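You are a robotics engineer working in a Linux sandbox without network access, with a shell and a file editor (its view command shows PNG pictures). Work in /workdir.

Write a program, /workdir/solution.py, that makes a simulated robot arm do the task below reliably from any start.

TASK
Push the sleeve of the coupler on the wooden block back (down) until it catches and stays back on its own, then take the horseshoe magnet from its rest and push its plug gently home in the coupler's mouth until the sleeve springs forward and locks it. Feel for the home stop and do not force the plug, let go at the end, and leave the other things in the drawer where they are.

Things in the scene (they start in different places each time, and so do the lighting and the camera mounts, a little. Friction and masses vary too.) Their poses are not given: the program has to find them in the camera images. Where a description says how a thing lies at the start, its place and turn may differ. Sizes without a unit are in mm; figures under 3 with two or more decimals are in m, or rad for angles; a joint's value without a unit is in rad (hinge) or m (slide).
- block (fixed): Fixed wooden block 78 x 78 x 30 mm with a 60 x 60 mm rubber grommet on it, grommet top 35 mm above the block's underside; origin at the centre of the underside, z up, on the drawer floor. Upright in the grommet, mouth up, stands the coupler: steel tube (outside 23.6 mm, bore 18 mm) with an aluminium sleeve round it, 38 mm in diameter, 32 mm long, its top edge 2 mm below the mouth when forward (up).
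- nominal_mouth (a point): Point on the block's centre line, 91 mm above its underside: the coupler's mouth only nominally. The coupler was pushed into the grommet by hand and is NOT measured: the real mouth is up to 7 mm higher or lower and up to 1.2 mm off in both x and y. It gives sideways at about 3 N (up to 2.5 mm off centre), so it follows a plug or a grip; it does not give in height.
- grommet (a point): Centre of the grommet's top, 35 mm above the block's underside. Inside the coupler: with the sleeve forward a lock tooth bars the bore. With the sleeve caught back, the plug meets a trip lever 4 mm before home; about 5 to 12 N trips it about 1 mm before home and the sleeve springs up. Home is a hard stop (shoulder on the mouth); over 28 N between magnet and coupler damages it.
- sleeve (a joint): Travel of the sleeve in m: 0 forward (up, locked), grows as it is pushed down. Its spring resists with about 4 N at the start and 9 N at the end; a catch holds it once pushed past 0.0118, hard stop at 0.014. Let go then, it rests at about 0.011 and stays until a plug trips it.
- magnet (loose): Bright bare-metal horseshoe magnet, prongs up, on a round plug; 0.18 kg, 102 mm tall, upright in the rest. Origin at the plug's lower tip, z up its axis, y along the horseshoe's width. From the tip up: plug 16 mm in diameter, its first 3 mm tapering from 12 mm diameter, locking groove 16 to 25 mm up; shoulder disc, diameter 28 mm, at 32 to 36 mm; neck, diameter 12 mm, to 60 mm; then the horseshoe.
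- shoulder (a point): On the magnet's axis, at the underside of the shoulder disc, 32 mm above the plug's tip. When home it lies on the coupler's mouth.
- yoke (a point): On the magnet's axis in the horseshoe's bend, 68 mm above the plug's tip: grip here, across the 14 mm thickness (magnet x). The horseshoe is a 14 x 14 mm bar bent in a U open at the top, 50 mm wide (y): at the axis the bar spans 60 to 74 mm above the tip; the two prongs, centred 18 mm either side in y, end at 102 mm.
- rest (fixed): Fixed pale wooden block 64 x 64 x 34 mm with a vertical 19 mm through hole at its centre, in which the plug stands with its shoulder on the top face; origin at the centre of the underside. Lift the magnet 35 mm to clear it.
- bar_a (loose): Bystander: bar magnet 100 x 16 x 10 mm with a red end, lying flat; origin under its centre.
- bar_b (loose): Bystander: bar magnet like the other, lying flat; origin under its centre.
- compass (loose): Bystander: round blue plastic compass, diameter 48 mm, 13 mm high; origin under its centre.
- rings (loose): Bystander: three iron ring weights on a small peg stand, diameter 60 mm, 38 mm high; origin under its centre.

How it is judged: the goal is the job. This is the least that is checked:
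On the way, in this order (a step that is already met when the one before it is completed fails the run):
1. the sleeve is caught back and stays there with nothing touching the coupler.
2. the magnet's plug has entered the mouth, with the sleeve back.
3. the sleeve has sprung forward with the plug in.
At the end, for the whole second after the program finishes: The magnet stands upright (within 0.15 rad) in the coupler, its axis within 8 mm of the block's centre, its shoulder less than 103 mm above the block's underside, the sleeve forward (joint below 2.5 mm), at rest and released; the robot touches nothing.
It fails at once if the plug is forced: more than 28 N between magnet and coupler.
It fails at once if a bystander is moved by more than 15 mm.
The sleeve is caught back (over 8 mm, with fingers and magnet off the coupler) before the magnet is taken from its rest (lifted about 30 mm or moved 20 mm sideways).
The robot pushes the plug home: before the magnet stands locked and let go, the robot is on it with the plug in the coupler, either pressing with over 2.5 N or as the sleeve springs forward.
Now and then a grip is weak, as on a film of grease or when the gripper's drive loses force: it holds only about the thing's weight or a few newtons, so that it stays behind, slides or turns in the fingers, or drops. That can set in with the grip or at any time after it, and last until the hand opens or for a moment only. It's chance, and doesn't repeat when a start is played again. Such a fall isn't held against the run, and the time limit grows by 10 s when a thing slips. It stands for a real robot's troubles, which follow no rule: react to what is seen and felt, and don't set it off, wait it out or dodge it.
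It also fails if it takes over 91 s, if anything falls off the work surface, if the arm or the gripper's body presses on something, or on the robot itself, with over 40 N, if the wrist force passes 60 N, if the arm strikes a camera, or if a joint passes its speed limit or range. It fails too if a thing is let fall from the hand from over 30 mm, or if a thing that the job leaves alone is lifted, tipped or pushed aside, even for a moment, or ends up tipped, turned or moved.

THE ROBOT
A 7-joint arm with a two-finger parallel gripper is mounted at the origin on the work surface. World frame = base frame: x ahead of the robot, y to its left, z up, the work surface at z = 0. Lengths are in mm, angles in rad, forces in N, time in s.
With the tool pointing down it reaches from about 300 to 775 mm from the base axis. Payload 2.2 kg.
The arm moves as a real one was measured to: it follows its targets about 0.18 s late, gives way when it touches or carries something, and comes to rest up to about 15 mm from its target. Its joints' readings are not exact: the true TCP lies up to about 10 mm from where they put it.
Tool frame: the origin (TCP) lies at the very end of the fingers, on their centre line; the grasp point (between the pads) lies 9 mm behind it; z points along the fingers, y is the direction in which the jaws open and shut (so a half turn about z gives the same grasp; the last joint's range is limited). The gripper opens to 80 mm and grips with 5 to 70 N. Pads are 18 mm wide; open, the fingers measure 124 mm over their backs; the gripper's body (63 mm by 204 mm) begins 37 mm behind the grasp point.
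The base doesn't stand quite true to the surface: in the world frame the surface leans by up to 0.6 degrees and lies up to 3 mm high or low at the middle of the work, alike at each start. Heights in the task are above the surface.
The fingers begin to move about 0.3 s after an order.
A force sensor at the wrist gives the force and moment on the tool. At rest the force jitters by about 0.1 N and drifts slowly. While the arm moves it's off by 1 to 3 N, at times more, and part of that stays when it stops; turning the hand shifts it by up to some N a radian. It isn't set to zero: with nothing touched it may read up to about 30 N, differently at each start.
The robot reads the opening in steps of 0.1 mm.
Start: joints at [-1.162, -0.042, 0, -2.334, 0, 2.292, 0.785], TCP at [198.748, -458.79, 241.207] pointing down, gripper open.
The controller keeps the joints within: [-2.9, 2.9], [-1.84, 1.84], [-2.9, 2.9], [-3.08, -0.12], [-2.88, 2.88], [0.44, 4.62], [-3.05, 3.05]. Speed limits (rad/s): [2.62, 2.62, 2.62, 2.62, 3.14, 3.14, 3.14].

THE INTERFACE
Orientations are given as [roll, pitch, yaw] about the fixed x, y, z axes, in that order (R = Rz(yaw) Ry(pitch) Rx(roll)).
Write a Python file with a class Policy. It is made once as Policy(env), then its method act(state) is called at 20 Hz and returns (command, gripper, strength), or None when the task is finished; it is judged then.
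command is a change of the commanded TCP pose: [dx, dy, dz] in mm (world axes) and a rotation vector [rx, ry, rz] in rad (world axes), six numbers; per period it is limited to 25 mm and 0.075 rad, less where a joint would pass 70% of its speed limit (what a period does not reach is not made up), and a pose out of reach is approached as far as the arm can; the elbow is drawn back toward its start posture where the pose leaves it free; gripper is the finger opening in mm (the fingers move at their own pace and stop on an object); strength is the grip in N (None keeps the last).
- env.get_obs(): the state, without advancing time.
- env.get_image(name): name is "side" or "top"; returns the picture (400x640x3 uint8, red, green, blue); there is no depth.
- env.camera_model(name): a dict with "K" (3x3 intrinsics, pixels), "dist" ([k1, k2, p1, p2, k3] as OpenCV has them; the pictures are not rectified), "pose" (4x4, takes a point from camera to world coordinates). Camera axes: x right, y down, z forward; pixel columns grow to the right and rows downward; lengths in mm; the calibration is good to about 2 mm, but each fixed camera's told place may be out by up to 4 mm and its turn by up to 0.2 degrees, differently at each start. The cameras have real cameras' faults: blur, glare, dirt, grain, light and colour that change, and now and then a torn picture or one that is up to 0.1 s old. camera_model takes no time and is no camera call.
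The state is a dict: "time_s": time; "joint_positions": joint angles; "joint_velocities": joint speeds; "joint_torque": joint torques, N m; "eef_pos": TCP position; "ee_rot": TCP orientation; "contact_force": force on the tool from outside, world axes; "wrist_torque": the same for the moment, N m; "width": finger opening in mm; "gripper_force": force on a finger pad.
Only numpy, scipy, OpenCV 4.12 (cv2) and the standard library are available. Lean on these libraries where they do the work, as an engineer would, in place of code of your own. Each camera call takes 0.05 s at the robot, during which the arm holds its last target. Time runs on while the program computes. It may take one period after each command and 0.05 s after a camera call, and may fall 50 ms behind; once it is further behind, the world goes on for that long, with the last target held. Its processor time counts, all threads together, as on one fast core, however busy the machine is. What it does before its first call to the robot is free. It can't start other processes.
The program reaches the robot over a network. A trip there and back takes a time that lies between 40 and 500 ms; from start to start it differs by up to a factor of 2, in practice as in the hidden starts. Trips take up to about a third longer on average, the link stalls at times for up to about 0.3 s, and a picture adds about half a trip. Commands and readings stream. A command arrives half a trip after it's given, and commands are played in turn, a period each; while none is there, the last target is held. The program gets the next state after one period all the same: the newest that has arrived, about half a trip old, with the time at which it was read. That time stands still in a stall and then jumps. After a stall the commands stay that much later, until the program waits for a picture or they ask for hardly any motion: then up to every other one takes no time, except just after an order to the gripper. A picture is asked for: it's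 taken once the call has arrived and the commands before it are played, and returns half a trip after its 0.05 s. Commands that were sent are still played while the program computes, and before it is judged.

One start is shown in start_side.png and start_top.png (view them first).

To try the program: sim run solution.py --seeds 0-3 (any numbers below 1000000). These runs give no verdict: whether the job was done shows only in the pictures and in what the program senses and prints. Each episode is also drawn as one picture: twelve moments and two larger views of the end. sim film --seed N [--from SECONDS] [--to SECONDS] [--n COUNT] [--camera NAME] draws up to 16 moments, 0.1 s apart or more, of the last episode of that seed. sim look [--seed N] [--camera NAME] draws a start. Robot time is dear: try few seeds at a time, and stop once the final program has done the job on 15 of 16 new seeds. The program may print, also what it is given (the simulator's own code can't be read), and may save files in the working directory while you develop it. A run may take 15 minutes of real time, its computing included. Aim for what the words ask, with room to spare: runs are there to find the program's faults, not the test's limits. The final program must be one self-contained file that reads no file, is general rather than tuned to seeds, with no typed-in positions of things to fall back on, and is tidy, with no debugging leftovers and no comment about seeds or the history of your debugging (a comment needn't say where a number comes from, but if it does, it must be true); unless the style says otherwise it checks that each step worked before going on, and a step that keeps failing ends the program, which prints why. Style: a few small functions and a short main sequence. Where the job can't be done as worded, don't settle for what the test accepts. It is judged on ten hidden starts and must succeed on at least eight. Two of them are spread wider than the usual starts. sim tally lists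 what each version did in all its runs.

View /workdir/start_side.png

View /workdir/start_top.png

```bash
cd /workdir; ls -la; sim --help; sim run --help; sim look --help; sim film --help; nproc; python3 -c "import cv2,scipy,numpy;print(cv2.__version__,scipy.__version__,numpy.__version__)"; pip list 2>/dev/null
```

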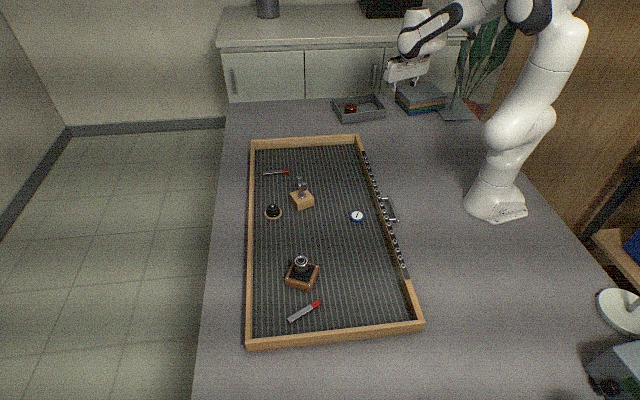

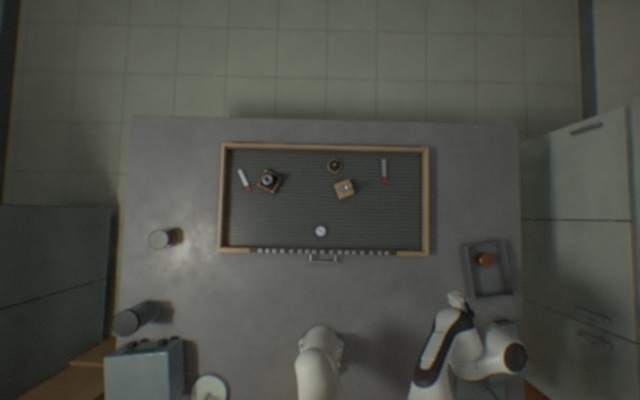

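```text
total 868
drwxr-xr-x  3 agent agent   4096 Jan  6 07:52 .
drwxr-xr-x 23 root  root    4096 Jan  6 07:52 ..
drwxr-xr-x  2 agent agent   4096 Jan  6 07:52 pics
-rw-r--r--  1 agent agent 580008 Jan  1  1970 start_side.png
-rw-r--r--  1 agent agent 293940 Jan  1  1970 start_top.png
usage: sim [-h] {run,look,film,tally} ...

positional arguments:
  {run,look,film,tally}

options:
  -h, --help            show this help message and exit
usage: sim run [-h] [--seeds SEEDS] [--film] program

positional arguments:
  program

options:
  -h, --help     show this help message and exit
  --seeds SEEDS
  --film
usage: sim look [-h] [--seed SEED] [--camera CAMERA]

options:
  -h, --help       show this help message and exit
  --seed SEED
  --camera CAMERA
usage: sim film [-h] [--seed SEED] [--from START] [--to STOP] [--n N]
                [--camera CAMERA]

options:
  -h, --help       show this help message and exit
  --seed SEED
  --from START
  --to STOP
  --n N
  --camera CAMERA
4
4.12.0 1.16.1 2.3.5
```

```bash
cd /workdir; mkdir -p data; cat > probe.py <<'E'
import numpy as np, cv2, pickle, time, os
class Policy:
    def __init__(s, env):
        s.env=env
    def act(s, st):
        e=s.env
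        print(st)
        d={'cam':{n:e.camera_model(n) for n in('side','top')},'img':{'side':[],'top':[]}}
        print(d['cam'])
        for i in range(5):
            for n in('side','top'):
                d['img'][n].append(e.get_image(n))
                print(e.get_obs()['time_s'])
        k=int(abs(d['cam']['top']['pose'][0,3])*1000)
        pickle.dump(d,open(f'/workdir/data/s_{k}.pkl','wb'))
        print('saved',k)
        return None
E
time sim run probe.py --seeds 0-1; ls -la data pics; sim tally
```

```text
seed 0: ran (6.53 s)
  peaks (forces smoothed over 0.04 s; joint_speed as a share of its limit): {'wrist_N': 0.1, 'joint_speed': 0.0}
  printed:
    {'time_s': 0.0, 'joint_positions': array([-1.16210891e+00, -4.31064371e-02,  1.36425583e-04, -2.33382610e+00,
           -1.44293629e-08,  2.29239984e+00,  7.85416647e-01]), 'joint_velocities': array([-0.00087272, -0.00076851, -0.00083223, -0.00054792,  0.00037551,
            0.00124104,  0.00020342]), 'joint_torque': array([ -0.03535251, -26.62832787,  -0.07747663,  20.47063383,
             0.4685366 ,   2.19872841,   0.12434189]), 'eef_pos': array([ 198.8765046 , -459.05296106,  242.05636008]), 'ee_rot': array([ 3.14158680e+00, -1.68017092e-03, -1.16199223e+00]), 'contact_force': array([  3.82609641,   7.42398538, -12.439655  ]), 'wrist_torque': array([ 0.22754767, -0.01240132,  0.06052474]), 'gripper_force': 0.0, 'width': 80.47500000000001}
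    {'side': {'K': array([[360.09444444,   0.        , 323.37777778],
           [  0.        , 359.63888889, 199.73888889],
           [  0.        ,   0.        ,   1.        ]]), 'dist': array([-0.0562 ,  0.06441,  0.0006 ,  0.00081, -0.02084]), 'pose': array([[-9.95840044e-01,  5.43406151e-02, -7.31416749e-02,
             6.84875516e+02],
           [ 9.05636768e-02,  6.78732627e-01, -7.28779968e-01,
             8.21643004e+02],
           [ 1.00412894e-02, -7.32372254e-01, -6.80830415e-01,
             8.70518892e+02],
           [ 0.00000000e+00,  0.00000000e+00,  0.00000000e+00,
             1.00000000e+00]])}, 'top': {'K': array([[289.15555556,   0.        , 321.63333333],
           [  0.        , 289.15555556, 196.1       ],
           [  0.        ,   0.        ,   1.        ]]), 'dist': array([0., 0., 0., 0., 0.]), 'pose': array([[-5.95159318e-03, -9.97025928e-01,  7.68366904e-02,
             5.11553428e+02],
           [-9.99952056e-01,  5.33632550e-03, -8.21030877e-03,
            -1.96547375e+00],
           [ 7.77586513e-03, -7.68818710e-02, -9.97009887e-01,
             1.23007975e+03],
           [ 0.00000000e+00,  0.00000000e+00,  0.00000000e+00,
             1.00000000e+00]])}}
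    0.35
    0.8667
    1.3583
    1.8833
    2.4
    2.875
    3.3667
    3.9333
    4.4667
    5.0583
    saved 511553
seed 1: ran (8.22 s)
  peaks (forces smoothed over 0.04 s; joint_speed as a share of its limit): {'wrist_N': 0.1, 'joint_speed': 0.0}
  printed:
    {'time_s': 0.0, 'joint_positions': array([-1.16209828e+00, -4.30966925e-02,  1.21596984e-04, -2.33383669e+00,
            2.98924942e-06,  2.29242796e+00,  7.85395630e-01]), 'joint_velocities': array([-0.00074653, -0.00044803,  0.00081414,  0.0001986 ,  0.00048384,
            0.00058602,  0.00045064]), 'joint_torque': array([ -0.0347953 , -26.62418172,  -0.07548342,  20.47556936,
             0.47222994,   2.20032083,   0.12427698]), 'eef_pos': array([ 198.8753025 , -459.05449854,  242.04940373]), 'ee_rot': array([ 3.14158966e+00, -1.68796709e-03, -1.16197738e+00]), 'contact_force': array([ 1.12495662, -7.02743024, -3.20638229]), 'wrist_torque': array([ 0.01881456, -0.00795372,  0.00633331]), 'gripper_force': 0.0, 'width': 80.47500000000001}
    {'side': {'K': array([[360.09444444,   0.        , 323.37777778],
           [  0.        , 359.63888889, 199.73888889],
           [  0.        ,   0.        ,   1.        ]]), 'dist': array([-0.0562 ,  0.06441,  0.0006 ,  0.00081, -0.02084]), 'pose': array([[-9.92168605e-01,  9.99063598e-02, -7.49678455e-02,
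             6.83968705e+02],
           [ 1.23062760e-01,  6.79155104e-01, -7.23604797e-01,
             8.36602703e+02],
           [-2.13779263e-02, -7.27163712e-01, -6.86131125e-01,
             8.85686568e+02],
           [ 0.00000000e+00,  0.00000000e+00,  0.00000000e+00,
             1.00000000e+00]])}, 'top': {'K': array([[289.15555556,   0.        , 321.63333333],
           [  0.        , 289.15555556, 196.1       ],
           [  0.        ,   0.        ,   1.        ]]), 'dist': array([0., 0., 0., 0., 0.]), 'pose': array([[-2.05559592e-02, -9.96125733e-01,  8.55042480e-02,
             4.95541395e+02],
           [-9.99773455e-01,  2.00079942e-02, -7.26074440e-03,
             7.66178548e+00],
           [ 5.52184584e-03, -8.56341290e-02, -9.96311350e-01,
             1.25326437e+03],
           [ 0.00000000e+00,  0.00000000e+00,  0.00000000e+00,
             1.00000000e+00]])}}
    0.4583
    1.2
    1.8
    2.6083
    3.2583
    3.95
    4.675
    5.35
    5.975
    6.7
    saved 495541
2 run
data:
total 15016
drwxr-xr-x 2 agent agent    4096 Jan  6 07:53 .
drwxr-xr-x 4 agent agent    4096 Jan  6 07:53 ..
-rw-r--r-- 1 agent agent 7681383 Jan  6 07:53 s_495541.pkl
-rw-r--r-- 1 agent agent 7681383 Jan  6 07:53 s_511553.pkl

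pics:
total 8
drwxr-xr-x 2 agent agent 4096 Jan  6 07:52 .
drwxr-xr-x 4 agent agent 4096 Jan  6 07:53 ..
version 1, probe.py: 2 runs, on seeds 0-1; peak wrist force 0 N, highest fall 0 mm, largest shift of a thing to be left alone 0 mm
The program as it stands hasn't run.

real	0m22.217s
user	0m0.050s
sys	0m0.004s
```

```bash
cd /workdir; cat > v1.py <<'E'
import pickle,cv2,numpy as np,glob
for f in sorted(glob.glob('data/s_*.pkl')):
    d=pickle.load(open(f,'rb'))
    rows=[]
    for n,(x0,y0,x1,y1) in(('side',(230,140,430,340)),('top',(215,130,435,265))):
        a=d['img'][n][0]; m=np.mean(d['img'][n],0).astype(np.uint8)
        s=800/(x1-x0)
        rows.append(np.hstack([cv2.resize(i[y0:y1,x0:x1],(800,int((y1-y0)*s)),interpolation=cv2.INTER_CUBIC) for i in(a,m)]))
    cv2.imwrite(f[:-4]+'.png',np.vstack(rows)[...,::-1])
E
python3 v1.py; sim look --seed 2; sim look --seed 2 --camera top; ls pics
```

View /workdir/data/s_511553.png

View /workdir/data/s_495541.png

```text
picture: /workdir/pics/look_1.png
picture: /workdir/pics/look_2.png
look_1.png
look_2.png
```

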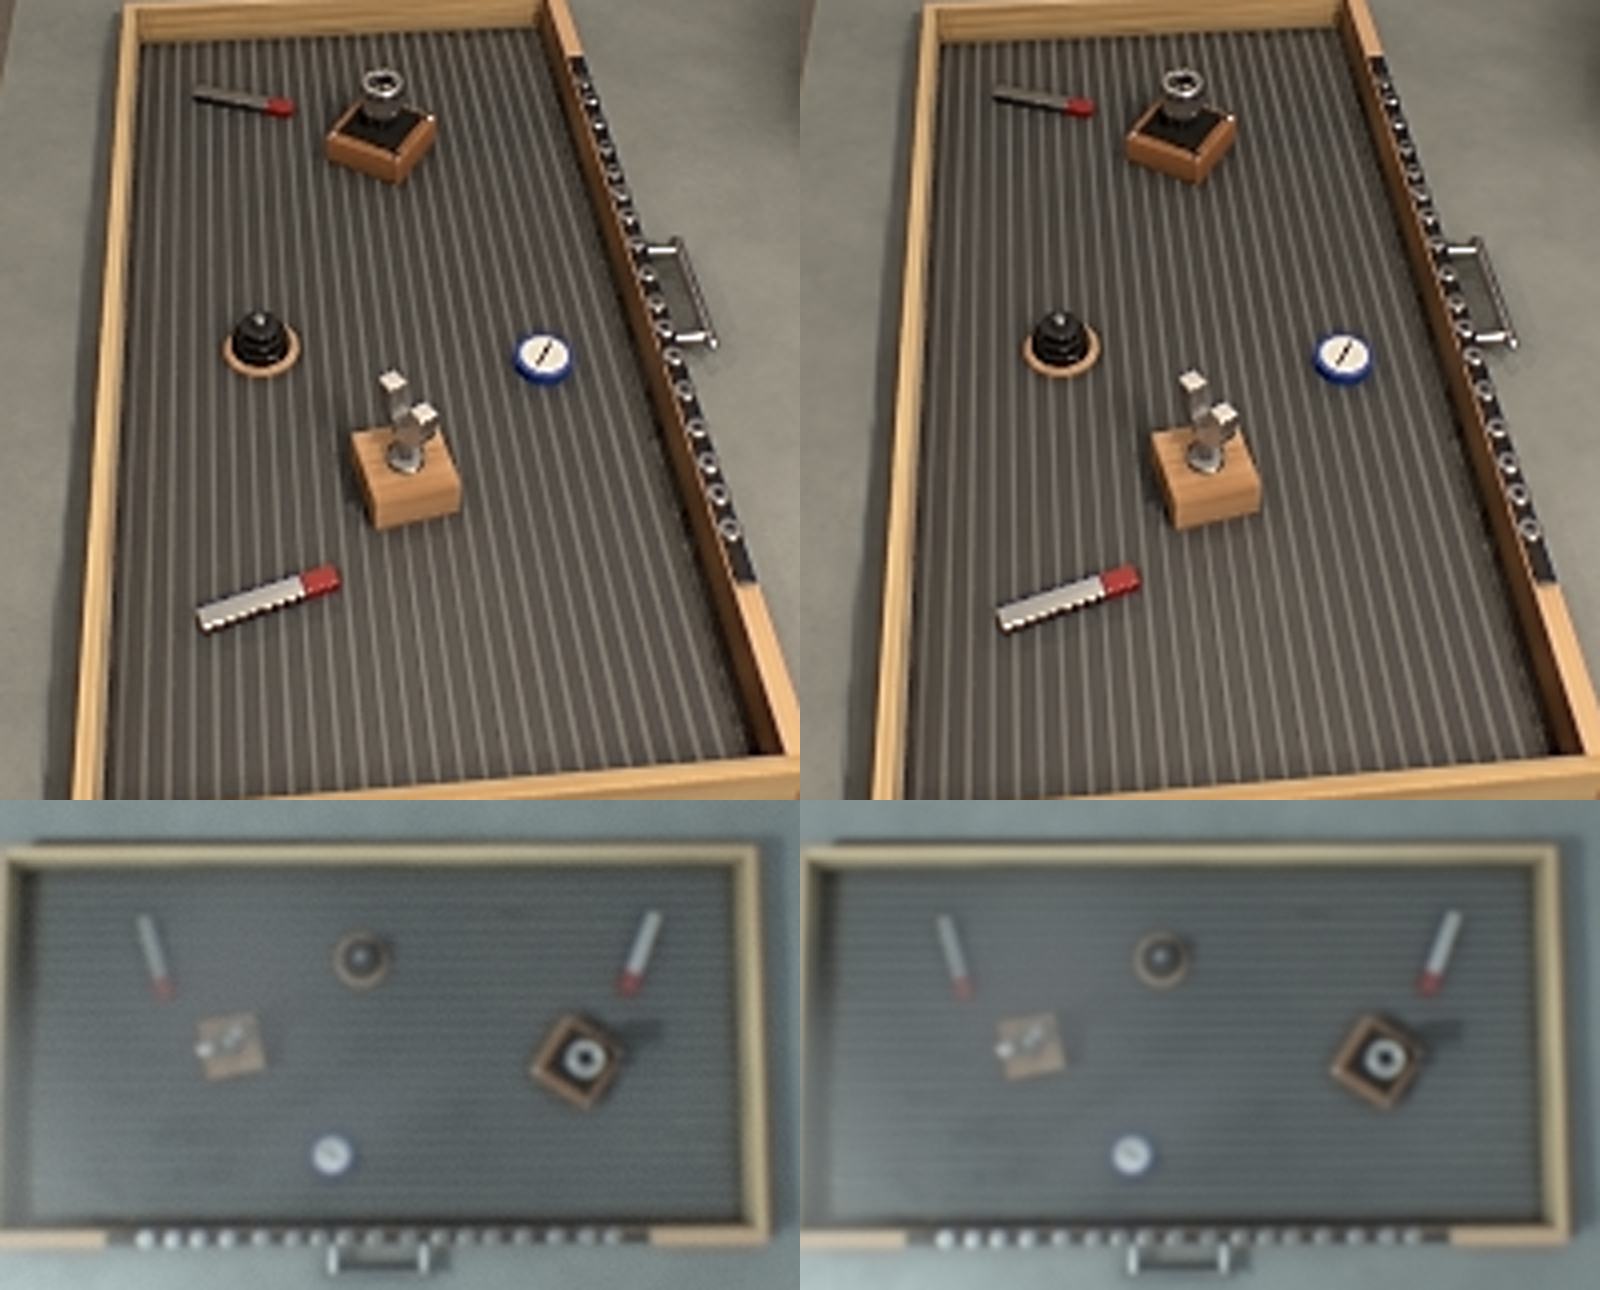

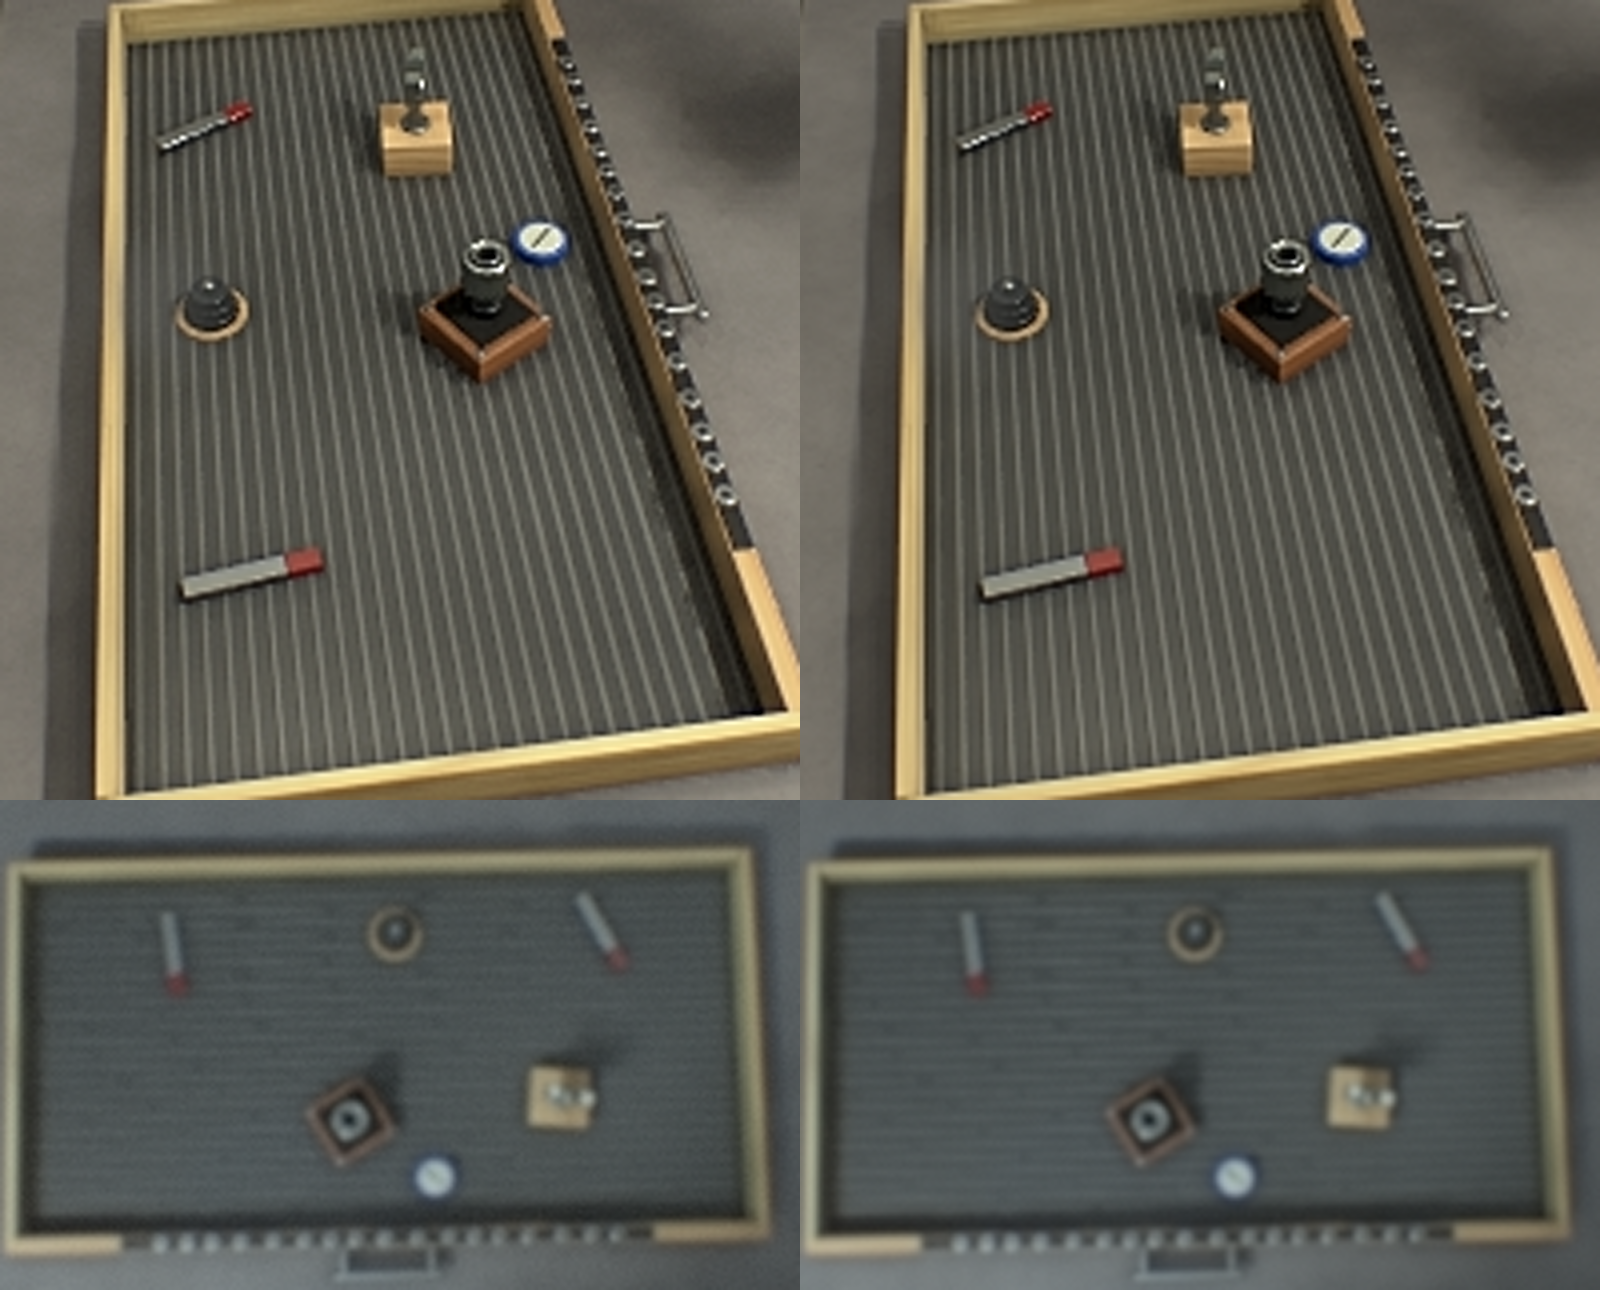

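```bash
cd /workdir; cat > probe2.py <<'E'
import numpy as np, cv2, pickle
from scipy.spatial.transform import Rotation as Ro
class Policy:
    def __init__(s, env):
        s.env=env; s.g=s.run(); s.log=[]; s.w=80
    def act(s, st):
        s.st=st
        c=next(s.g,None)
        if c is None:
            pickle.dump(s.log,open(f'/workdir/data/l_{s.k}.pkl','wb')); return None
        s.p=s.p+c[:3]; s.yaw+=c[5]
        s.log.append(dict(st,cmd=s.p.copy(),yaw=s.yaw,w=s.w))
        return c,s.w,20
    def mv(s,d,T,dy=0,smooth=True):
        n=int(T*20); u=np.linspace(0,1,n+1)
        if smooth: u=u*u*(3-2*u)
        for k in np.diff(u): yield np.r_[np.array(d)*k,0,0,dy*k]
    def wait(s,T): yield from s.mv([0,0,0],T)
    def run(s):
        e=s.env
        d={'cam':{n:e.camera_model(n) for n in('side','top')},'img':{n:[e.get_image(n) for i in range(2)] for n in('side','top')}}
        s.k=int(abs(d['cam']['top']['pose'][0,3])*1000)
        pickle.dump(d,open(f'/workdir/data/s_{s.k}.pkl','wb')); print(s.k)
        s.p=s.st['eef_pos'].copy(); s.yaw=s.st['ee_rot'][2]
        yield from s.mv(np.array([520,-50,200])-s.p,2.5,-s.yaw); yield from s.wait(2)
        for ax in np.eye(3):
            yield from s.mv(ax*20,2.5,smooth=False); yield from s.wait(1)
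            yield from s.mv(-ax*20,0.3); yield from s.wait(1.5)
            for i in range(3):
                yield from s.mv(ax*2,0.1); yield from s.wait(0.7)
        yield from s.mv([0,0,0],1.5,1.57); yield from s.wait(1.5)
        s.w=0; yield from s.wait(2); s.w=80; yield from s.wait(2)
E
sim run probe2.py --seeds 2-3
cat > plot.py <<'E'
import numpy as np,cv2
def plot(t,panels,fn,W=1800,H=200,marks=()):
    out=[]
    for name,Y in panels:
        Y=np.array(Y,float).reshape(len(t),-1); im=np.full((H,W,3),255,np.uint8)
        lo,hi=np.nanmin(Y),np.nanmax(Y); hi+=1e-6+.03*(hi-lo); lo-=.03*(hi-lo)
        X=lambda t_:(60+(t_-t[0])/(t[-1]-t[0])*(W-70))
        for k in range(int(np.ceil(t[0])),int(t[-1])+1):
            cv2.line(im,(int(X(k)),0),(int(X(k)),H),(230,230,230)); 
            if k%2==0 or t[-1]-t[0]<30: cv2.putText(im,str(k),(int(X(k)),H-3),0,.35,(0,0,0))
        st=10**np.floor(np.log10((hi-lo)/3)); st*= 5 if (hi-lo)/st>20 else 2 if (hi-lo)/st>9 else 1
        for v in np.arange(np.ceil(lo/st),hi/st)*st:
            y=int(H-(v-lo)/(hi-lo)*H); cv2.line(im,(55,y),(W,y),(225,225,225)); cv2.putText(im,'%.4g'%v,(2,y+4),0,.38,(0,0,0))
        for j in range(Y.shape[1]):
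            cv2.polylines(im,[np.c_[X(t),H-(Y[:,j]-lo)/(hi-lo)*H].astype(np.int32)],False,[(0,0,220),(0,150,0),(220,0,0),(0,0,0),(200,0,200),(0,180,200),(150,150,0)][j],1,cv2.LINE_AA)
        cv2.putText(im,name,(70,14),0,.5,(0,0,0)); im[-1]=0; out.append(im)
    cv2.imwrite(fn,np.vstack(out))
E
cat > p2.py <<'E'
import pickle,glob,numpy as np
from plot import plot
for i,f in enumerate(sorted(glob.glob('data/l_*.pkl'))):
    L=pickle.load(open(f,'rb'))[45:]; g=lambda k:np.array([l[k] for l in L])
    t=np.arange(len(L))*.05; p0=np.array([520,-50,200])
    r=g('ee_rot'); 
    print(np.round(np.diff(g('time_s'))[:60],3), g('time_s')[[0,-1]],t[-1])
    plot(t,[('xyz'[a],np.c_[g('cmd')[:,a],g('eef_pos')[:,a]]) for a in range(3)]+[('rot',np.c_[r[:,0]%(2*np.pi)-np.pi,r[:,1],np.clip(r[:,2]-g('yaw'),-.05,.05)]),('F',g('contact_force')-g('contact_force')[0]),('T',g('wrist_torque')-g('wrist_torque')[0]),('w',np.c_[g('w'),g('width'),g('gripper_force')]),('q',g('joint_positions')-g('joint_positions')[30])],f'data/p{i}.png',H=170)
E
python3 p2.py
```

View /workdir/data/p0.png

View /workdir/data/p1.png

```text
seed 2: ran (38.54 s)
  peaks (forces smoothed over 0.04 s; joint_speed as a share of its limit): {'wrist_N': 0.92, 'joint_speed': 0.45}
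  printed:
    505036
seed 3: ran (39.05 s)
  peaks (forces smoothed over 0.04 s; joint_speed as a share of its limit): {'wrist_N': 1.28, 'joint_speed': 0.47}
  printed:
    519353
seed 2 drawn, picture: /workdir/pics/film_4_2.png
seed 3 drawn, picture: /workdir/pics/film_4_3.png
2 run
[0.05  0.05  0.05  0.05  0.    0.    0.    0.2   0.05  0.05  0.05  0.05
 0.05  0.058 0.05  0.05  0.008 0.033 0.05  0.05  0.108 0.05  0.033 0.
 0.042 0.05  0.05  0.075 0.05  0.05  0.058 0.05  0.05  0.083 0.05  0.042
 0.05  0.05  0.05  0.025 0.05  0.05  0.075 0.05  0.05  0.058 0.05  0.05
 0.042 0.05  0.05  0.05  0.05  0.05  0.05  0.042 0.05  0.05  0.075 0.05 ] [ 4.5333 36.825 ] 32.300000000000004
[0.05  0.067 0.05  0.05  0.042 0.033 0.05  0.05  0.05  0.042 0.05  0.05
 0.05  0.067 0.05  0.05  0.05  0.    0.025 0.05  0.05  0.05  0.042 0.05
 0.05  0.05  0.133 0.05  0.033 0.025 0.05  0.05  0.05  0.083 0.05  0.05
 0.083 0.05  0.05  0.05  0.017 0.05  0.05  0.05  0.075 0.05  0.05  0.05
 0.033 0.008 0.092 0.05  0.017 0.05  0.05  0.05  0.05  0.05  0.05  0.05 ] [ 4.8583 37.1667] 32.300000000000004
```

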